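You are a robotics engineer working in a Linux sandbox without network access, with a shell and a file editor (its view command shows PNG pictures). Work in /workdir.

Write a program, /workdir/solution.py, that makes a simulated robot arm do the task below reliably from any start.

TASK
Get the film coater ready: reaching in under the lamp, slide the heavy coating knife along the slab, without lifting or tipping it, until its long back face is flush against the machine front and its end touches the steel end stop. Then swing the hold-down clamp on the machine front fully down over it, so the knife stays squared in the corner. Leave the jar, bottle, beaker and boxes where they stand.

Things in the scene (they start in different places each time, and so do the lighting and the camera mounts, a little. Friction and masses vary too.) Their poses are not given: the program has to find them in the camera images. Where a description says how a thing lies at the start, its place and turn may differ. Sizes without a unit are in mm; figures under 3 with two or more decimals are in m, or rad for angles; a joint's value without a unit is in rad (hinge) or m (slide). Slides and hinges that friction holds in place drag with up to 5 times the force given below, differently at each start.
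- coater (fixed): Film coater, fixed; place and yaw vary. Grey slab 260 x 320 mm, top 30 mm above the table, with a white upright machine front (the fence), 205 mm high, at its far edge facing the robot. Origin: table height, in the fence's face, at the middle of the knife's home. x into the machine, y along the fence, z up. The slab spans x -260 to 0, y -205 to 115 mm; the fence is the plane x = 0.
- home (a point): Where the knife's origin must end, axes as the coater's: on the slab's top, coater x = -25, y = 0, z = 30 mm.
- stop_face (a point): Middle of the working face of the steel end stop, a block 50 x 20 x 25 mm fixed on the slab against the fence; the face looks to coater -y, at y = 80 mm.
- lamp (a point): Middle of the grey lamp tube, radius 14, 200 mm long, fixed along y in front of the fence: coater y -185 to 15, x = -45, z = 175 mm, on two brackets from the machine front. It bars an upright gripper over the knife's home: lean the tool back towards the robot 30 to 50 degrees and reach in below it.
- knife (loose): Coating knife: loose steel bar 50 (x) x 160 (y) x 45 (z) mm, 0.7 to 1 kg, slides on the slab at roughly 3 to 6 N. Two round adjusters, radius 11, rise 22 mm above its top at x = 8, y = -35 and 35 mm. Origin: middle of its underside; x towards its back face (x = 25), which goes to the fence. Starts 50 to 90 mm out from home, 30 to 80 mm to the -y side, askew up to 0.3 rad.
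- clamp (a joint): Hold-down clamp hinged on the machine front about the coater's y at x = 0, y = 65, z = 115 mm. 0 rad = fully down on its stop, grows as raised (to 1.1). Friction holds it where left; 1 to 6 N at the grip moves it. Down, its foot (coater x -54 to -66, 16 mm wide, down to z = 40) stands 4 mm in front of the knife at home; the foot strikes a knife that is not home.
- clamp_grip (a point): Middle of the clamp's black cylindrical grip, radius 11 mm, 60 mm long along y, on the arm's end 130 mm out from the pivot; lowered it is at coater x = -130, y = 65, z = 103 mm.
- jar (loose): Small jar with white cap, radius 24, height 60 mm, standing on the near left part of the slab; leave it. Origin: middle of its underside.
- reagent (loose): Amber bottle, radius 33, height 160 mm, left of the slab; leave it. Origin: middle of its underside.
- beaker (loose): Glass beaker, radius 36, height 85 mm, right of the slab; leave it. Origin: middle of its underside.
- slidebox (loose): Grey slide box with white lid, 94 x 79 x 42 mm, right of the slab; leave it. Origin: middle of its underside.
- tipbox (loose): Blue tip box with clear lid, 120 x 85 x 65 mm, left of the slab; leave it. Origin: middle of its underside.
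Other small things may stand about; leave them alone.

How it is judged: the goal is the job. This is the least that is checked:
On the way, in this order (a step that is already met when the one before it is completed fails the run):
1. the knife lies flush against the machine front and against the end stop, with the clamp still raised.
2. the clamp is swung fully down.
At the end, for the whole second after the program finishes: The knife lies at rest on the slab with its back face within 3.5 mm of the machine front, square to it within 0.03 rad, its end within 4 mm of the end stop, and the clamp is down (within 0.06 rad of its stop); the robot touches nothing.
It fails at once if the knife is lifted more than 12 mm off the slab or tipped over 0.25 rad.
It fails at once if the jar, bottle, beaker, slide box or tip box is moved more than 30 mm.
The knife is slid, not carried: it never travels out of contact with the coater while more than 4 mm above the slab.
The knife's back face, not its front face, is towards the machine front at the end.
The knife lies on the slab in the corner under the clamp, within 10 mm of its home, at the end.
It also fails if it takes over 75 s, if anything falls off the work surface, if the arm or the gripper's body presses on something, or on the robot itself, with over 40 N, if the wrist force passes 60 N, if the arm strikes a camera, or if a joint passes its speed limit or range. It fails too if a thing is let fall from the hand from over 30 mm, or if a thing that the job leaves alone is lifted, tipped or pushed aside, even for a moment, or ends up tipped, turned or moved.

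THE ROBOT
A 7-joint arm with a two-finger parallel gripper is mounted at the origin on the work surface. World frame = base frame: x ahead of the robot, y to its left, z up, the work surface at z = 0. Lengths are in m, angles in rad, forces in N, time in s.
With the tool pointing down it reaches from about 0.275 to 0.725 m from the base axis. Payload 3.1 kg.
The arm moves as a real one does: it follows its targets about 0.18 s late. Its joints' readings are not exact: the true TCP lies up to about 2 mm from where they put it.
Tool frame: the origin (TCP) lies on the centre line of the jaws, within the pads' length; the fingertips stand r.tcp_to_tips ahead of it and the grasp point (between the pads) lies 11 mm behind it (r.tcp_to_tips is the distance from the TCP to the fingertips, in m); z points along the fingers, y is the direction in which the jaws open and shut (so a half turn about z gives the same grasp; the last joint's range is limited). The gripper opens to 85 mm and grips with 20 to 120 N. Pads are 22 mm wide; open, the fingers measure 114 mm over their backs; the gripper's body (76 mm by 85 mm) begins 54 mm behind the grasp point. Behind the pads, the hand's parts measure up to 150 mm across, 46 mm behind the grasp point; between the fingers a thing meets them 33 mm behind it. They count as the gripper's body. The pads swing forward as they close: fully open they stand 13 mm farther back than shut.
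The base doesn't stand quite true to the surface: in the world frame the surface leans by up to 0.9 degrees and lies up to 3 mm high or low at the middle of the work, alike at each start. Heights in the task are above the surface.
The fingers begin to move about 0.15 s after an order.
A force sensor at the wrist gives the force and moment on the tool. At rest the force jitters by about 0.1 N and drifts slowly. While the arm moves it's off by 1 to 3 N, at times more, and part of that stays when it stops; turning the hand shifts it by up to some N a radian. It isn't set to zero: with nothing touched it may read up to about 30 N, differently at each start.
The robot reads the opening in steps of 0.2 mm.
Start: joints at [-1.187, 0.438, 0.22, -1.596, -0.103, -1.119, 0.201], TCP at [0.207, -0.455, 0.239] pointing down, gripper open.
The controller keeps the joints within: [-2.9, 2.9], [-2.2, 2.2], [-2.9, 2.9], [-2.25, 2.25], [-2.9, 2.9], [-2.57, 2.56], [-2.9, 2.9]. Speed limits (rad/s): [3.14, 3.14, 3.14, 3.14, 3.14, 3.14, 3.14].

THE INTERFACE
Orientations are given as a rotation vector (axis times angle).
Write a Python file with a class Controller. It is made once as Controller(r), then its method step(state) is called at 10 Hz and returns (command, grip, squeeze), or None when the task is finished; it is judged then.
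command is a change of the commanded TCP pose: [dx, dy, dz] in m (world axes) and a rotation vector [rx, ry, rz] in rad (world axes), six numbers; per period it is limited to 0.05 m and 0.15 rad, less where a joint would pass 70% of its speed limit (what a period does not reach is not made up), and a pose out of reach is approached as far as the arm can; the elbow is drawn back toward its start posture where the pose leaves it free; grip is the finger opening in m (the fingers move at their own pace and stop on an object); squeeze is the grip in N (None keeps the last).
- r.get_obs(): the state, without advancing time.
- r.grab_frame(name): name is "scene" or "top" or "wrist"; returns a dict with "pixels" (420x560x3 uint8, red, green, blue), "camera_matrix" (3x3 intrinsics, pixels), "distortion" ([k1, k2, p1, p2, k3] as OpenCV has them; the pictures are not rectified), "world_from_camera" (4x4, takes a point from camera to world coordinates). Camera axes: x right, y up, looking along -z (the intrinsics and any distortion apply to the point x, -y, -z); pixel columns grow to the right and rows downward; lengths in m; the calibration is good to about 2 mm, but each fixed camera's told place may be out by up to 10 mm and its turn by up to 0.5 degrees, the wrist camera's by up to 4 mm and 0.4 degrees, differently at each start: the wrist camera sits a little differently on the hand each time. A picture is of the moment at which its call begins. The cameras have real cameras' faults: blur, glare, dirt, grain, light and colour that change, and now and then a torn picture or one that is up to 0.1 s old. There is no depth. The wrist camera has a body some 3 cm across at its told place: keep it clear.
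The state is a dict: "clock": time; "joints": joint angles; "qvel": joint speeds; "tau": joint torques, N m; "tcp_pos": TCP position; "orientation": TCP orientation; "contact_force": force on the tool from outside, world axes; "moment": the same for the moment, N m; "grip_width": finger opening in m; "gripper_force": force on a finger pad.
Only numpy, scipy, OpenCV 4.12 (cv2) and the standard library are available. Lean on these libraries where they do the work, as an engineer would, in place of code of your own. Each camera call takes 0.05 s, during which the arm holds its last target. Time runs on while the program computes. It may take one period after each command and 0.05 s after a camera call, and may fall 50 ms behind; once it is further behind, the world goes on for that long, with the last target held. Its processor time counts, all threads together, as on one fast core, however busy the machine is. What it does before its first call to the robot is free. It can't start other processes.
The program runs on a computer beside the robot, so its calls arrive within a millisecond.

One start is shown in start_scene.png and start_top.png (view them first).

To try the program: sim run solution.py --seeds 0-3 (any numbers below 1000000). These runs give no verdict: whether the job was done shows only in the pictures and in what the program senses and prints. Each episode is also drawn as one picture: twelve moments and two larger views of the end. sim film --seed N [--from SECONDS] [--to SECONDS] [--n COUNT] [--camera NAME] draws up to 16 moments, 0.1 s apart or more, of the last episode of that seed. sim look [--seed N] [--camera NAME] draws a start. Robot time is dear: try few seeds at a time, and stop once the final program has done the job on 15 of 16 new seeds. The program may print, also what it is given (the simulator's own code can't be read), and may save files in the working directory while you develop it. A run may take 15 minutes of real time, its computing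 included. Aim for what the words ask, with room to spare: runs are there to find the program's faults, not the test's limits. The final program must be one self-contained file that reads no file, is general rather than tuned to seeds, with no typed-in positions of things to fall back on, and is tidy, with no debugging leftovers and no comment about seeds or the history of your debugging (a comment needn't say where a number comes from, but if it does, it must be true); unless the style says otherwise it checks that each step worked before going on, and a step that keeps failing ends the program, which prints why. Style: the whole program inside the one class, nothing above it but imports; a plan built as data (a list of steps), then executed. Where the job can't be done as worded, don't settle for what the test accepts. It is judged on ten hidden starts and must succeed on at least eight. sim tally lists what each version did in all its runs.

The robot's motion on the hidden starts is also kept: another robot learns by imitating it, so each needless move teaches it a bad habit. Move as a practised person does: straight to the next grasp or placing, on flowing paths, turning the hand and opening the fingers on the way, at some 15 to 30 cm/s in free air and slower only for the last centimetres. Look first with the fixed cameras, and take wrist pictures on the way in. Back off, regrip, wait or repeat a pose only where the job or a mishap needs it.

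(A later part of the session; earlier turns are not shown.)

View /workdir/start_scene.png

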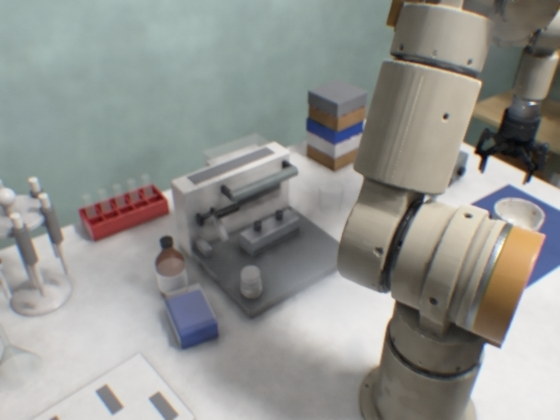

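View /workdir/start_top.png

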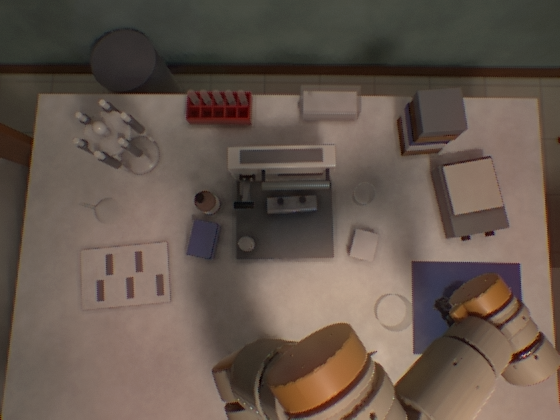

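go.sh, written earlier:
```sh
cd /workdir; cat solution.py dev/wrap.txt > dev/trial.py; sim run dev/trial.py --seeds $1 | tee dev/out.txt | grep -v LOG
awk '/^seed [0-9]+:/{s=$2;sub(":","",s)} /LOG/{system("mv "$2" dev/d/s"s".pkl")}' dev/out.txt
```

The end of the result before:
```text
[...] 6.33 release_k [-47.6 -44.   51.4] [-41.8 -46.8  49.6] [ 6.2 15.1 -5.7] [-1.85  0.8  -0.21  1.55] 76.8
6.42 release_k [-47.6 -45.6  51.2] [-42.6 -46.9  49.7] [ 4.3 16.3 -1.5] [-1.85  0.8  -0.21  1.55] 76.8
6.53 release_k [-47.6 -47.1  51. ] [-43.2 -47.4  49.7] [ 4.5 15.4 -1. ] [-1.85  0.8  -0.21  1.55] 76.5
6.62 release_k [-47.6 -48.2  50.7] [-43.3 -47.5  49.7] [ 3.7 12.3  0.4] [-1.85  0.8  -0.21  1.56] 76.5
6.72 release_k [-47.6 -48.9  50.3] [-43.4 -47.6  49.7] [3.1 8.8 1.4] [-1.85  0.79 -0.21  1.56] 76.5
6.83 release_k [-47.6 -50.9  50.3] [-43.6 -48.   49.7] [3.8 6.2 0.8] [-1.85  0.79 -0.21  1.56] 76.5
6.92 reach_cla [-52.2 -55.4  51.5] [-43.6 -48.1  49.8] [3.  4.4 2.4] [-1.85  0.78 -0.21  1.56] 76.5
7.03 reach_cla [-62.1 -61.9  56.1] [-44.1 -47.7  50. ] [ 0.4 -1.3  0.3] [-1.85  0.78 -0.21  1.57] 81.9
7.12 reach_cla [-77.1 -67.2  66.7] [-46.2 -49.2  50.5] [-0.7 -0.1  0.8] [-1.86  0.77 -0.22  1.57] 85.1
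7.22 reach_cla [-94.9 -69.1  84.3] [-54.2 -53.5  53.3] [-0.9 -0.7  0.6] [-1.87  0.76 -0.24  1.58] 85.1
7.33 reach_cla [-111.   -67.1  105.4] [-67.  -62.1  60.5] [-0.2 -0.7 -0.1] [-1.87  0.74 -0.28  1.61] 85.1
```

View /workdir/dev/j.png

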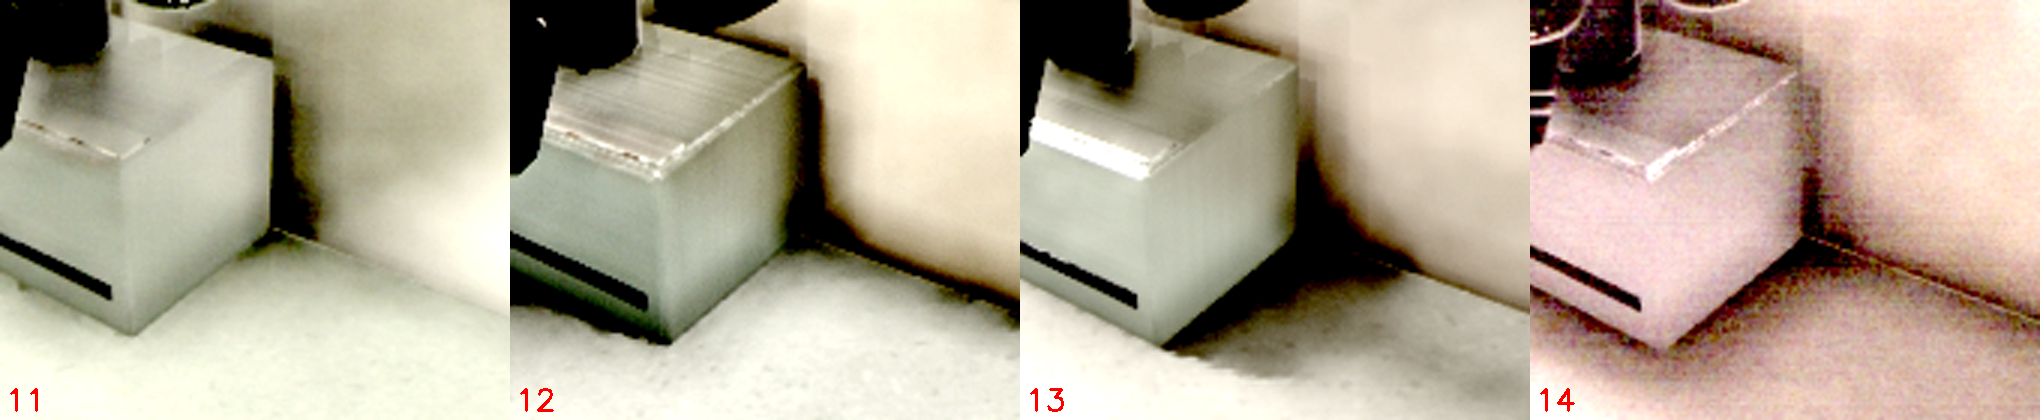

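```bash
cd /workdir && cat solution.py && cat dev/go.sh dev/wrap.txt
```

```bash
cd /workdir/dev && cat lg.py insp.py gap.py; ls; sim tally
```

```text
import cv2
import numpy as np
from scipy.interpolate import BPoly
from scipy.ndimage import maximum_filter
from scipy.spatial.transform import Rotation


class Controller:
    """Slides the coating knife into its corner, then swings the clamp down.

    The open hand cups the knife's near right corner, one fingertip on the front face and
    one on the end face, so a single stroke turns the knife square and takes it to both the
    fence and the stop. The shut fingertips then press the clamp's grip down along its arc.
    The wrist camera is kept on the robot's side of the hand, away from the lamp.

    A thing's pose is (x, y, z, yaw). Units are m, rad, N and s; edge models are drawn in mm.
    """

    PERIOD = 0.1
    ATTEMPTS = 3

    # The coater, in its own frame.
    HOME = np.array([-0.025, 0.0, 0.030, 0.0])
    PIVOT = np.array([0.0, 0.065, 0.115])
    GRIP_ARM = np.array([-0.130, 0.0, -0.012])
    GRIP_RADIUS = 0.011
    SURFACE_PLAY = 0.003

    # The hand.
    OPEN = 0.085
    NIPPED = 0.076
    SQUEEZE = 80.0
    PAD_HALF_WIDTH = 0.011
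    PAD_SWING = 0.013

    # How the hand meets the knife and the clamp. Turning and rolling it to the left
    # also keeps the wrist bent, clear of its singularity.
    CUP_TURN = 0.40
    CUP_ROLL = 0.10
    CUP_HEIGHT = 0.030
    CUP_STANDOFF = np.array([-0.014, -0.010, 0.0, 0.0])
    LEAN_OUTSIDE = 0.58
    LEAN_UNDER_LAMP = 0.71
    CLAMP_TURN = 0.70
    CLAMP_ROLL = 0.20
    CLAMP_LEAN = 0.35
    CLAMP_LEAD = 0.12

    # Speeds, forces and the least edge match that counts as seeing a thing.
    FREE_SPEED = 0.28
    WORK_SPEED = 0.10
    CREEP_SPEED = 0.008
    SEAT_FORCE = 10.0
    FORCE_LIMIT = 45.0
    ADMITTANCE = np.array([0.0005, 0.0013, 0.0007])  # m/s per N along the coater's axes
    GOOD_MATCH = 0.45

    class Failure(Exception):
        """A step did not work; the message says why."""

    def __init__(self, r):
        cv2.setNumThreads(1)
        self.r = r
        self.state = None
        self.position = self.rotation = None  # the TCP pose last aimed at
        self.sent = None                      # the position that the commands add up to
        self.drift = np.zeros(3)              # how far the TCP settles from that position
        self.history = []
        self.opening = self.OPEN
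        self.force_zero = np.zeros(3)
        self.coater = self.knife = self.clamp_angle = None
        self.fixed_views = {}
        self.sightings = []

        # Each step: its name, how it starts, how it restarts after a mishap, and how it goes on.
        plan = [
            ("find the coater, knife and clamp", [], [self.settle], [self.survey]),
            ("slide the knife home", [self.reach_knife, self.slide_knife], [self.recover_knife],
             [self.seat_knife, self.release_knife, self.reach_clamp, self.check_knife]),
            ("swing the clamp down", [], [self.review_clamp, self.reach_clamp], [self.lower_clamp]),
            ("clear the clamp", [], [], [self.withdraw]),
        ]
        self.commands = self.execute(plan)

    def step(self, state):
        self.state = state
        if self.position is None:
            self.position = self.sent = np.array(state["tcp_pos"])
            self.rotation = Rotation.from_rotvec(state["orientation"])
        self.history.append(np.r_[state["clock"], self.sent, state["contact_force"]])
        command = next(self.commands, None)
        return None if command is None else (command, self.opening, self.SQUEEZE)

    def execute(self, plan):
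        """Runs the plan. Actions that move the arm yield one command per period."""
        for name, start, restart, rest in plan:
            for attempt in range(self.ATTEMPTS):
                try:
                    for action in (restart if attempt else start) + rest:
                        yield from action() or ()
                    break
                except self.Failure as reason:
                    print(f"Attempt {attempt + 1} to {name} failed: {reason}.")
            else:
                print(f"Stopped: could not {name}.")
                return
        print("The knife is in its corner and the clamp is down.")

    # ---- Looking

    def survey(self):
        """Finds the coater in each fixed camera, then the knife and the clamp on the coater."""
        self.fixed_views, poses = {}, []
        centre, span, grain = [0.64, 0, 0, 0], [0.11, 0.18, 0, 0.3], 0.008
        for camera in ("top", "scene"):
            view = self.picture(camera)
            pose, score = self.fit([view], self.coater_edges, centre, span, grain, rounds=4, tries=8)
            print("coater", camera, pose, score)  #DBG
            if score > self.GOOD_MATCH:
                self.fixed_views[camera] = self.seen_from(view, pose)
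                poses.append(pose)
                centre, span, grain = pose, [0.05, 0.05, 0, 0.04], 0.005
        views = list(self.fixed_views.values())
        if not views:
            raise self.Failure("neither fixed camera shows the coater")
        knife, score = self.fit(views, self.knife_edges, self.HOME - [0.07, 0.055, 0, 0],
                                [0.032, 0.036, 0, 0.4], 0.004, rounds=3, tries=3)
        if score < self.GOOD_MATCH:
            raise self.Failure("the knife is not seen on the slab")
        self.coater = np.mean(poses, axis=0)
        self.knife = self.compose(self.coater, knife)
        self.find_clamp(views)
        print("knife", knife, score, self.knife)  #DBG
        self.dbg = views, knife, []  #DBG

    def find_clamp(self, views):
        """Measures the clamp's angle in views given in the coater's frame."""
        angles = np.arange(0.0, 1.15, 0.025)
        scores = [np.mean([self.match(view, self.clamp_edges(view["eye"], angle), np.zeros((1, 3)), 0.0, 0.002)
                           for view in views]) for angle in angles]
        print("clamp", angles[np.argmax(scores)], max(scores))  #DBG
        if max(scores) < self.GOOD_MATCH / 2:
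            raise self.Failure("the clamp is not seen")
        self.clamp_angle = angles[np.argmax(scores)]

    def find_knife(self, reach, turn, grain=0.003):
        """The knife's pose in a wrist picture, sought near its last pose; None if not seen."""
        view = self.picture("wrist")
        knife, score = self.fit([view], self.knife_edges, self.knife, [reach, reach, 0.006, turn],
                                grain, rounds=4, tries=4)
        print("sight", knife, score)  #DBG
        if score < self.GOOD_MATCH:
            return None
        # Range is the least certain part, so slide along the line of sight to a possible height.
        sight = view["eye"] - knife[:3] - [0, 0, self.CUP_HEIGHT]
        height = knife[2] - self.HOME[2]
        knife[:3] += sight / sight[2] * (np.clip(height, -self.SURFACE_PLAY, self.SURFACE_PLAY) - height)
        knife[2] = self.HOME[2]
        return knife

    def correct_by_wrist(self):
        """Shifts the knife, and the coater with it, to where the wrist camera sees the knife."""
        knife = self.find_knife(0.021, 0.035)
        if knife is not None:
            self.sightings.append(knife)
            knife = np.median(self.sightings, axis=0)
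            self.coater[:2] += (knife - self.knife)[:2]
            self.knife = knife

    def check_knife(self):
        """Checks that the released knife stayed home. One that is askew also stands off the fence."""
        score = 0.0
        if "scene" in self.fixed_views:
            view = dict(self.fixed_views["scene"], image=self.picture("scene")["image"], slopes={})
            knife, score = self.fit([view], self.knife_edges, self.HOME - [0.010, 0.006, 0, 0],
                                    [0.012, 0.008, 0, 0], 0.002, rounds=2)
            print("check", 1000 * (knife - self.HOME), score)  #DBG
        if score < 0.7 * self.GOOD_MATCH:
            print("The scene camera does not show the seated knife; going by touch alone.")
        elif np.any(self.HOME - knife > 0.006):
            raise self.Failure("the knife is seen out of its corner")

    # ---- The knife

    def reach_knife(self):
        """Swoops down beside the knife's corner, taking wrist pictures once the hand has turned."""
        start, attitude = self.position, self.rotation
        aim = self.knife.copy()
        swoop = [(-0.07, -0.10, 0.19), (-0.065, -0.06, 0.11), (-0.025, -0.015, 0.012), (0, 0, 0)]

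        def path(u):
            end, rotation = self.cup(self.compose(aim, self.CUP_STANDOFF), self.LEAN_OUTSIDE)
            position = self.curve([start, *(end + self.yawed(aim[3]).apply(swoop))], u)
            return position, self.blend(attitude, rotation, self.ease(2 * u))

        looks = [0.10, 0.075, 0.055, 0.035]
        for u, left in self.pace(path, self.FREE_SPEED, last=0.06, braking=0.7):
            if looks and left < looks[0]:
                looks.pop(0)
                self.correct_by_wrist()
            if not looks and not self.sightings:
                raise self.Failure("the wrist camera does not show the knife")
            aim += 0.5 * (self.knife - aim)
            yield self.towards(*path(u), free=True)

    def slide_knife(self, speed=WORK_SPEED, lean=LEAN_OUTSIDE):
        """Cups the corner, end face first, and steers the knife to just short of its home."""
        axes = self.yawed(self.coater[3])
        end = self.compose(self.coater, self.HOME - [0.006, 0.010, 0, 0])
        poses = [self.compose(self.knife, offset)
                 for offset in (self.CUP_STANDOFF, (-0.008, 0.012, 0, 0), (0.012, 0.012, 0, 0))]
        for pose in poses[1:]:
            pose[:3] -= axes.apply(np.maximum(axes.inv().apply((pose - end)[:3]), 0))  # never beyond the end

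        def path(u):
            return self.cup(self.curve([*poses, end], u), lean + (self.LEAN_UNDER_LAMP - lean) * self.ease(u))

        self.tare()
        for u, _ in self.pace(path, speed, first=0.06, last=self.CREEP_SPEED, braking=0.3, turn_rate=3.5 * speed):
            if np.linalg.norm(self.push()[:2]) > self.SEAT_FORCE:
                break
            yield self.towards(*path(u), free=True)

    def seat_knife(self):
        """Presses the knife to the fence, then to the stop, and checks where that happened."""
        yield from self.feel_for("fence", 0, self.CREEP_SPEED)
        yield from self.nip()
        yield from self.feel_for("end stop", 1, 2 * self.CREEP_SPEED)  # the arm is softer sideways
        miss = (self.state["tcp_pos"] - self.seated()[0])[:2]
        print("miss", 1000 * self.yawed(-self.coater[3]).apply(self.state["tcp_pos"] - self.seated()[0]), self.push(), 1000 * self.drift)  #DBG
        if np.linalg.norm(miss) > 0.012:
            raise self.Failure(f"the knife stuck {1000 * np.linalg.norm(miss):.0f} mm from its home")
        self.coater[:2] += miss  # touch places the corner better than the cameras do

    def feel_for(self, name, axis, creep):
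        """Creeps along a coater axis until the resistance is more than friction can explain."""
        expected, square = self.seated()
        for _ in range(50):
            push = self.push()
            left = self.yawed(-self.coater[3]).apply(expected - self.state["tcp_pos"])[axis]
            needed = self.SEAT_FORCE + 0.5 * max(push[1 - axis], 0)
            if left > 0.006:
                needed = max(needed, 2 * self.SEAT_FORCE)  # this early, the knife may still be askew
            if push[axis] > needed:
                return
            if np.linalg.norm(push) > self.FORCE_LIMIT:
                break
            move = self.give(5.0)
            move[axis] = creep * self.PERIOD * np.clip((min(needed + 5, 27) - push[axis]) / 10, -1, 1)
            yield self.nudge(move, self.blend(self.rotation, square, 0.1))
        raise self.Failure(f"the knife did not come to rest against the {name}")

    def nip(self):
        """Starts the push to the stop by closing the jaws a little, which leaves room to let go.

        The hand gives way meanwhile, so that the front fingertip stays lightly on its face.
        """
        yield self.nudge([-0.0025, 0, 0])
        yield self.nudge(self.give(5.0))
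        for opening in np.linspace(self.OPEN, self.NIPPED, 4)[1:]:
            before = self.seated()[0]
            self.opening = opening
            room = self.yawed(-self.coater[3]).apply(self.seated()[0] - before) * [1, 0, 1]
            yield self.nudge(room + self.give(8.0))

    def release_knife(self):
        """Eases the load, then opens the jaws. Leaving with a finger still pressing would drag the knife."""
        for _ in range(12):
            if max(self.push()[:2]) < 8:
                break
            yield self.nudge(self.give(4.0))
        self.opening = self.OPEN
        yield self.nudge([0, -0.002, 0])

    def recover_knife(self):
        """Backs off, finds the knife anew and slides it on slowly."""
        yield from self.release_knife()
        axes = self.yawed(self.coater[3])
        self.knife = self.compose(self.coater, self.HOME - [0.04, 0.03, 0, 0])
        lookout, rotation = self.cup(self.compose(self.knife, [-0.06, -0.03, 0.09, 0]), self.LEAN_OUTSIDE)
        yield from self.travel(lookout, rotation, via=[np.r_[lookout[:2], self.position[2] + 0.03]])
        yield from self.settle()
        knife = self.find_knife(0.06, 0.45, grain=0.006)
        if knife is None:
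            raise self.Failure("the wrist camera does not show the knife")
        self.knife = knife
        end, rotation = self.cup(self.compose(knife, self.CUP_STANDOFF), self.LEAN_UNDER_LAMP)
        yield from self.travel(end, rotation, via=[end + axes.apply([-0.04, -0.025, 0.02])])
        yield from self.slide_knife(self.WORK_SPEED / 4, self.LEAN_UNDER_LAMP)

    # ---- The clamp

    def reach_clamp(self):
        """Backs out from under the lamp and arcs over the clamp's grip, shutting the fingers."""
        start, attitude = self.position, self.rotation
        axes = self.yawed(self.coater[3])
        end, rotation = self.press(self.clamp_angle + self.CLAMP_LEAD)
        above, _ = self.press(self.clamp_angle + 2 * self.CLAMP_LEAD)
        points = [start, *(start + axes.apply([(-0.035, -0.04, 0.005), (-0.135, -0.02, 0.10)])),
                  *(above + axes.apply([(-0.10, -0.09, 0.04), (-0.01, -0.01, 0.04)])), end]

        def path(u):
            shares = self.ease((u - np.array([0.05, 0.03, 0.0])) / [0.7, 0.5, 0.6])
            return self.curve(points, u), self.blend(attitude, rotation, shares)

        for u, _ in self.pace(path, self.FREE_SPEED, first=0.035, last=0.06):
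            if u > 0.25:
                self.opening = 0.0
            yield self.towards(*path(u), free=u > 0.25)
        self.tare()

    def lower_clamp(self):
        """Follows the grip's arc down, then creeps until the stop resists more than the hinge did."""
        top, angle = self.clamp_angle + self.CLAMP_LEAD, 0.03
        radius = np.linalg.norm(self.GRIP_ARM)

        def path(u):
            return self.press(top + (angle - top) * u)
< truncated lines 319-363 >
...kew to the left is met more squarely, which puts the push left of its middle.
        """
        turn = self.CUP_TURN - 0.5 * np.clip(knife[3] - self.coater[3], 0, 0.3)
        rotation = self.hand(knife[3] + turn, self.CUP_ROLL, lean)
        x, y = [-0.025, -0.080] + self.opening / 2 * np.array([np.sin(turn), np.cos(turn)])
        edge = [-self.PAD_HALF_WIDTH, 0, self.r.tcp_to_tips - self.PAD_SWING * (self.opening / self.OPEN) ** 2]
        return self.compose(knife, [x, y, self.CUP_HEIGHT, 0])[:3] - rotation.apply(edge), rotation

    def seated(self):
        """TCP pose that cups the knife at its home."""
        return self.cup(self.compose(self.coater, self.HOME), self.LEAN_UNDER_LAMP)

    def press(self, angle):
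        """TCP pose at which the shut fingertips' lower edge rests on top of the clamp's grip."""
        rotation = self.hand(self.coater[3] + self.CLAMP_TURN, self.CLAMP_ROLL, self.CLAMP_LEAN)
        crown = self.PIVOT + Rotation.from_euler("y", angle).apply(self.GRIP_ARM + [0, 0, self.GRIP_RADIUS])
        edge = [self.PAD_HALF_WIDTH, 0, self.r.tcp_to_tips]
        return self.compose(self.coater, [*crown, 0])[:3] - rotation.apply(edge), rotation

    # ---- Motion and force

    def towards(self, position, rotation, free=False):
        """The command for a TCP pose. While the arm moves freely it also learns the drift."""
        if free:
            clocks, *sent = np.array(self.history[-6:])[:, :4].T
            lagged = [np.interp(clocks[-1] - np.array([0.10, 0.26]), clocks, s).mean() for s in sent]
            self.drift = self.drift + 0.2 * (self.state["tcp_pos"] - lagged - self.drift)
        command = np.r_[position - self.drift - self.sent, (rotation * self.rotation.inv()).as_rotvec()]
        self.position, self.rotation, self.sent = position, rotation, position - self.drift
        return command

    def pace(self, path, speed, first=0.0, last=0.0, braking=0.1, turn_rate=1.3):
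        """Times a path over u = 0..1, yielding u and the distance left for each period.

        The speed runs from `first` up to `speed` and down to `last`, with `braking` as the
        time constant of the final approach.
        """
        acceleration = 0.7
        us = np.linspace(0, 1, 61)
        points, rotations = zip(*map(path, us))
        rotations = Rotation.concatenate(rotations)
        lengths = np.linalg.norm(np.diff(points, axis=0), axis=1)
        turns = (rotations[1:] * rotations[:-1].inv()).magnitude()
        gone = np.r_[0, np.cumsum(lengths)]
        left = gone[-1] - gone
        ramps = np.sqrt(np.minimum(first**2 + 2 * acceleration * gone, last**2 + acceleration * left))
        speeds = np.minimum(ramps, np.minimum(speed, last + left / braking))
        durations = np.maximum(2 * lengths / (speeds[1:] + speeds[:-1]), turns / turn_rate)
        efforts = np.maximum(lengths / self.FREE_SPEED, turns / turn_rate) / durations
        times = np.r_[0, np.cumsum(durations)]
        tick, t = times[-1] / np.ceil(times[-1] / self.PERIOD), 0.0
        while t < times[-1] - 1e-9:
            t += tick * min(1.0, self.wrist_freedom() / np.interp(t, times[:-1], efforts))
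            yield np.interp(t, times, us), np.interp(t, times, left)

    def wrist_freedom(self):
        """The share of full speed allowed: less near a straight wrist turned side-on, where joints race."""
        turn, bend = (self.state["joints"] + 0.25 * self.state["qvel"])[4:6]
        return np.clip(np.hypot(bend, 0.6 * np.cos(turn)) ** 2 / 0.25, 0.22, 1.0)

    def travel(self, end, rotation, via=()):
        """Moves to a TCP pose, bending towards any points in `via`."""
        points, attitude = [self.position, *via, end], self.rotation

        def path(u):
            return self.curve(points, u), self.blend(attitude, rotation, self.ease(u))

        for u, _ in self.pace(path, self.FREE_SPEED, last=0.02):
            yield self.towards(*path(u))

    def nudge(self, move, rotation=None):
        """The command for a small move in the coater's axes."""
        rotation = self.rotation if rotation is None else rotation
        return self.towards(self.position + self.yawed(self.coater[3]).apply(move), rotation)

    def give(self, load):
        """A small move towards pressing into the corner with `load`, and a little downward.

        Without the downward part, the fingertips' friction would rock the knife up.
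        """
        push = self.push()
        return ([load, load, -2 - 0.5 * max(push[0], 0)] - push) * self.ADMITTANCE * self.PERIOD

    def settle(self):
        """Lets the arm catch up with its target."""
        for _ in range(3):
            yield np.zeros(6)

    def tare(self):
        self.force_zero = np.median(np.array(self.history[-4:])[:, 4:], axis=0)

    def push(self):
        """The force that the hand exerts, in the coater's axes."""
        return self.yawed(-self.coater[3]).apply(self.force_zero - self.state["contact_force"])

    # ---- Geometry

    @staticmethod
    def yawed(yaw):
        return Rotation.from_rotvec([0, 0, yaw])

    def compose(self, frame, pose):
        """Takes a pose given in a frame to the frame's own coordinates."""
        return frame + np.r_[self.yawed(frame[3]).apply(pose[:3]), pose[3]]

    @staticmethod
    def curve(points, u):
        """A point on the Bezier curve with these control points."""
        return BPoly(np.array(points)[:, None], [0, 1])(u)

    @staticmethod
    def ease(u):
        u = np.clip(u, 0, 1)
        return u * u * (3 - 2 * u)

    @staticmethod
    def blend(start, end, shares):
        """An orientation part way to another, with a share each for heading, roll and lean."""
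        start, end = np.unwrap([start.as_euler("ZXY"), end.as_euler("ZXY")], axis=0)
        return Rotation.from_euler("ZXY", start + (end - start) * shares)

    # ---- Matching edge models to pictures

    def picture(self, camera):
        """A view: the rectified grey image, the camera's place and its projection matrix."""
        frame = self.r.grab_frame(camera)
        lens, place = frame["camera_matrix"], frame["world_from_camera"]
        grey = np.sqrt(cv2.cvtColor(frame["pixels"], cv2.COLOR_RGB2GRAY).astype(np.float32) + 4)
        maps = cv2.initUndistortRectifyMap(lens, frame["distortion"], None, lens, grey.shape[::-1], cv2.CV_32FC1)
        return {"image": cv2.remap(grey, *maps, cv2.INTER_LINEAR, borderMode=cv2.BORDER_REPLICATE),
                "eye": place[:3, 3], "project": lens @ (place[:3, :3] * [1, -1, -1]).T, "slopes": {}}

    def seen_from(self, view, frame):
        """The same view, with the camera placed in a thing's frame."""
        axes = self.yawed(frame[3]).as_matrix()
        return dict(view, eye=(view["eye"] - frame[:3]) @ axes, project=view["project"] @ axes)

    @staticmethod
    def slopes(view, blur):
        """The image's gradient, scaled by the local contrast so that lighting matters little."""
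        if blur not in view["slopes"]:
            smooth = cv2.GaussianBlur(view["image"], None, blur)
            gx, gy = (cv2.Sobel(smooth, cv2.CV_32F, *order, scale=blur / 8) for order in ((1, 0), (0, 1)))
            contrast = np.sqrt(cv2.GaussianBlur(gx * gx + gy * gy, None, 3 * blur) + 0.15**2)
            view["slopes"][blur] = cv2.merge([gx / contrast, gy / contrast])
        return view["slopes"][blur]

    def match(self, view, edges, places, yaw, grain):
        """How well the edges lie on the image's edges, for each of several places at one yaw."""
        points, tangents, sided = edges
        project = view["project"] @ self.yawed(yaw).as_matrix()
        model = (points @ project.T).astype(np.float32)
        shifts = ((places - view["eye"]) @ view["project"].T).astype(np.float32)
        middle = model + shifts.mean(axis=0)
        along = tangents @ project.T
        along = along[:, :2] - along[:, 2:] * middle[:, :2] / middle[:, 2:]
        tx, ty = (along / np.linalg.norm(along, axis=1, keepdims=True)).astype(np.float32).T
        focal = np.sqrt(abs(np.linalg.det(project)))
        blur = max(1.0, round(1.2 * grain * focal / np.median(middle[:, 2])) / 2)
        u, v, depth = (shifts[:, None, i] + model[:, i] for i in range(3))
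        gx, gy = cv2.split(cv2.remap(self.slopes(view, blur), u / depth, v / depth, cv2.INTER_LINEAR))
        across = gy * tx - gx * ty
        return (np.where(sided, across, abs(across)) - 0.5 * abs(gx * tx + gy * ty)).mean(axis=1)

    def fit(self, views, model, centre, span, grain, rounds, tries=1):
        """The best pose and its match within centre +- span, on a grid that halves each round.

        The `tries` best peaks of the first round go on to the second.
        """
        centre = np.array(centre, float)
        edges = [model(self.seen_from(view, centre)["eye"]) for view in views]
        points = edges[0][0]
        coarse = grain * np.array([1, 1, 1, 1 / np.linalg.norm(points[:, :2], axis=1).max()])
        sight = views[0]["eye"] - self.compose(centre, [*points.mean(axis=0), 0])[:3]

        def peaks(around, steps, counts, number):
            *axes, yaws = (c + s * np.arange(-n, n + 1) for c, s, n in zip(around, steps, counts))
            grid = np.stack(np.meshgrid(*axes, yaws, indexing="ij"), axis=-1)
            grid[..., :2] += (grid[..., 2:3] - around[2]) * sight[:2] / sight[2]  # height varies along the sight line
            places = grid[..., 0, :3].reshape(-1, 3)
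            scores = np.mean([[self.match(view, e, places, yaw, steps[0]) for yaw in yaws]
                              for view, e in zip(views, edges)], axis=0).T.reshape(grid.shape[:-1])
            peak = scores == maximum_filter(scores, 3)
            best = np.argsort(-scores[peak])[:number]
            return list(zip(grid[peak][best], scores[peak][best]))

        found = peaks(centre, coarse, np.ceil(span / coarse), tries)
        for level in range(1, rounds):
            finer = [peaks(pose, coarse / 2**level, 2 * np.sign(span), 1)[0] for pose, _ in found]
            found = [max(finer, key=lambda item: item[1])]
        return found[0]

    @staticmethod
    def sample(lines, spacing):
        """Points, tangents and sidedness along polylines; a sided line is darker on its left.

        Short segments are sampled more densely, so that long ones do not outvote them.
        """
        points, tangents, sided = [], [], []
        for corners, dark_left in lines:
            corners = np.array(corners, float)
            for a, b in zip(corners, corners[1:]):
                n = max(1, round((np.linalg.norm(b - a) / spacing) ** 0.6))
                points += [a + (b - a) * (i + 0.5) / n for i in range(n)]
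                tangents += [b - a] * n
                sided += [dark_left] * n
        return np.array(points) / 1000, np.array(tangents), np.array(sided)

    @staticmethod
    def flanks(a, b, radius, eye, dark):
        """The two straight outlines of a cylinder from a to b."""
        a, b = np.array(a, float), np.array(b, float)
        side = np.cross(b - a, 1000 * eye - a)
        side *= radius / np.linalg.norm(side)
        return [([a + side, b + side], dark), ([b - side, a - side], dark)]

    def coater_edges(self, eye):
        slab = [(0, 115, 30), (-260, 115, 30), (-260, -205, 30), (0, -205, 30)]
        fence_foot = [(0, -205, 30), (0, 45, 30)]
        housing = [(0, -205, 30), (0, -205, 205), (70, -205, 205), (70, 115, 205), (0, 115, 205), (0, -205, 205)]
        front_panel = [(0, -30, 130), (0, -30, 100), (0, -170, 100), (0, -170, 130)]
        top_panel = [(15, 75, 205), (15, -165, 205), (55, -165, 205), (55, 75, 205), (15, 75, 205)]
        lamp = self.flanks((-45, -185, 175), (-45, 15, 175), 14, eye, False)
        return self.sample([(slab, False), (fence_foot, True), (housing, False),
                            (front_panel, True), (top_panel, True), *lamp], 5)

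    def knife_edges(self, eye):
        """The knife as it looks: rounded edges and knurling lie a little inside its stated size."""
        rim, radius = 43.3, 10.3
        top = [(-25, 80, rim), (-25, -80, rim), (25, -80, rim), (25, 80, rim), (-25, 80, rim)]
        front = [(-25, 80, rim), (-25, 80, 0), (-25, -80, 0), (-25, -80, rim)]
        slot = [(-25, 76, 12), (-25, 76, 8), (-25, -76, 8), (-25, -76, 12), (-25, 76, 12)]
        lines = [(top, False), (front, False), (slot, True)]
        if abs(eye[1]) > 0.080:
            end = 80 * np.sign(eye[1])
            lines.append(([(-25, end, 0), (25, end, 0), (25, end, rim)], False))
        arc = np.arctan2(eye[1], eye[0]) + np.linspace(-np.pi / 2, np.pi / 2, 9)
        near_half = radius * np.c_[np.cos(arc), np.sin(arc), np.zeros_like(arc)]
        for y in (-35, 35):
            base, head = (8, y, 45), (8, y, 66.5)
            lines += [(base + near_half, True), (head - near_half, True), *self.flanks(base, head, radius, eye, True)]
        return self.sample(lines, 2)

    def clamp_edges(self, eye, angle):
        swing = Rotation.from_euler("y", angle)
        grip = 1000 * (self.PIVOT + swing.apply(self.GRIP_ARM))
        (one, _), (other, _) = self.flanks(grip - [0, 30, 0], grip + [0, 30, 0], 11, eye, True)
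        foot = 1000 * self.PIVOT + swing.apply([(-66, -8, -20), (-66, -8, -75), (-66, 8, -75), (-66, 8, -20)])
        return self.sample([([*one, *other, one[0]], True), (foot, False)], 1)
cd /workdir; cat solution.py dev/wrap.txt > dev/trial.py; sim run dev/trial.py --seeds $1 | tee dev/out.txt | grep -v LOG
awk '/^seed [0-9]+:/{s=$2;sub(":","",s)} /LOG/{system("mv "$2" dev/d/s"s".pkl")}' dev/out.txt


import pickle as _p
_Base = Controller
class _R:
    def __init__(s, r): s.r = r; s.tcp_to_tips = r.tcp_to_tips; s.d = {'fr': []}
    def get_obs(s): return s.r.get_obs()
    def grab_frame(s, n):
        st = s.r.get_obs(); f = s.r.grab_frame(n)
        if n == 'wrist' or n in s.d: s.d['fr'].append(dict(f, st=st, cam=n))
        else: s.d[n] = f
        return f
class Controller(_Base):
    def __init__(s, r):
        np.set_printoptions(precision=4, suppress=True, linewidth=200)
        super().__init__(_R(r)); s.log = []
    def withdraw(s):
        yield from super().withdraw()
        s.r.d['done'] = {n: s.r.r.grab_frame(n) for n in ('scene', 'wrist')}
        yield from s.travel(s.compose(s.coater, [-.115, -.10, .125, 0])[:3], s.hand(s.coater[3] + .85, .2, .5))
        yield from s.settle(); yield from s.settle()
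    def step(s, st):
        o = super().step(st)
        g = s.commands.gi_yieldfrom
        s.log.append((st, s.position.copy(), s.rotation.as_rotvec(), g.__name__ if g else 'end', np.copy(s.coater), np.copy(s.knife)))
        n = sum(l[3] == 'reach_clamp' for l in s.log)
        if o is None:
            d = s.r.d; d['log'] = s.log
            d['end'] = {n: s.r.r.grab_frame(n) for n in ('top', 'scene', 'wrist')}
            name = 'dev/d/r%05d.pkl' % (abs(s.log[0][0]['contact_force'][0]) * 1e5 % 1e5)
            _p.dump(d, open(name, 'wb')); print('LOG', name)
        return o
```

```text
from kin import *
import sys
d=pickle.load(open(f'd/s{sys.argv[1]}.pkl','rb'));f0=d['log'][0][0]['contact_force']
for st,p,R,ph,c,k in d['log']:
    if len(sys.argv)>2 and not any(a in ph for a in sys.argv[2:]):continue
    M=rz(c[3]);print('%.2f'%st['clock'],ph[:9],((p-c[:3])@M*1e3).round(1),((st['tcp_pos']-c[:3])@M*1e3).round(1),((f0-st['contact_force'])@M).round(1),st['joints'][3:].round(2),round(st['grip_width']*1e3,1))
from vis import *
out=[]
for k in sys.argv[1:]:
    d=pickle.load(open(f'd/s{k}.pkl','rb'));c=Controller(R(d));co=d['log'][-1][4];d.update(d['end']);w=c.seen_from(c.picture('wrist'),co)
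    kw,s=c.fit([w],c.knife_edges,c.HOME,[.012,.012,.006,.08],.002,5,4)
    v=c.seen_from(w,c.compose(kw,-c.HOME))
    fence=lambda e:c.sample([([(0,-205,30),(0,-85,30)],False)],.3)
    f,s2=c.fit([v],fence,[0]*4,[.008,0,0,0],.001,3)
    print(k,((kw-c.HOME)*1e3).round(1),'%.2f'%s,'fence foot beyond back face %.1f mm'%(f[0]*1e3),'%.2f'%s2)
    a=d['wrist']['pixels'][::-1,::-1,::-1]/255.;out.append(cv2.putText((a**np.clip(np.log(.5)/np.log(np.median(a)+1e-3),.4,2)*255).astype('u1').copy(),k,(5,410),0,1,(0,0,255),2))
out+=[out[0]*0]*(-len(out)%3)
cv2.imwrite('j.png',cv2.resize(np.vstack([np.hstack(out[i:i+3]) for i in range(0,len(out),3)]),None,fx=1.25,fy=1.25))
from u import *
import sys
o=[]
for k in sys.argv[1:]:
    d=pickle.load(open(f'd/s{k}.pkl','rb'));a=d['end']['wrist']['pixels'][::-1,::-1,::-1][80:220,320:490].astype('f4')
    a=np.sqrt(a+2);a=np.clip((a-a.min())/(np.percentile(a,95)-a.min()),0,1)**.8*255
    o.append(cv2.putText(cv2.resize(a.astype('u1'),None,fx=3,fy=3,interpolation=cv2.INTER_CUBIC),k,(5,410),0,1,(0,0,255),2))
o+=[o[0]*0]*(-len(o)%4)
cv2.imwrite('j.png',np.vstack([np.hstack(o[i:i+4]) for i in range(0,len(o),4)]))
cal.py
ck.py
d
e.png
emu.py
ends.py
eq.py
fk.py
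gap.py
go.sh
insp.py
j.png
judge.py
keep.py
kin.py
lat.py
lg.py
m.png
meas.py
ns.py
ns2.py
opt.py
out.txt
p0.pkl
probe0.py
probe1.py
push2d.py
scenes.png
tops.png
trial.py
u.py
v.png
vis.py
w.png
wf.py
wo.py
wrap.txt
wv.py
version 1, dev/probe0.py: 1 runs, on seeds 0; peak wrist force 0 N, highest fall 0 mm, largest shift of a thing to be left alone 0 mm
version 2, dev/probe1.py: 4 runs, on seeds 0-3; peak wrist force 2 N, highest fall 0 mm, largest shift of a thing to be left alone 0 mm
version 3, dev/trial.py: 1 runs, on seeds 0; peak wrist force 42 N, highest fall 0 mm, largest shift of a thing to be left alone 0 mm
version 4, dev/trial.py: 4 runs, on seeds 0-3; peak wrist force 36 N, highest fall 0 mm, largest shift of a thing to be left alone 0 mm
version 5, dev/trial.py: 6 runs, on seeds 4-9; peak wrist force 60 N, highest fall 3 mm, largest shift of a thing to be left alone 0 mm
version 6, dev/trial.py: 3 runs, on seeds 4-5,9; peak wrist force 38 N, highest fall 0 mm, largest shift of a thing to be left alone 0 mm
version 7, dev/trial.py: 6 runs, on seeds 9-14; peak wrist force 41 N, highest fall 0 mm, largest shift of a thing to be left alone 0 mm
version 8, dev/trial.py: 4 runs, on seeds 11-14; peak wrist force 48 N, highest fall 0 mm, largest shift of a thing to be left alone 0 mm
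version 9, dev/trial.py: 4 runs, on seeds 11-14; peak wrist force 44 N, highest fall 0 mm, largest shift of a thing to be left alone 0 mm
The program as it stands hasn't run.
```

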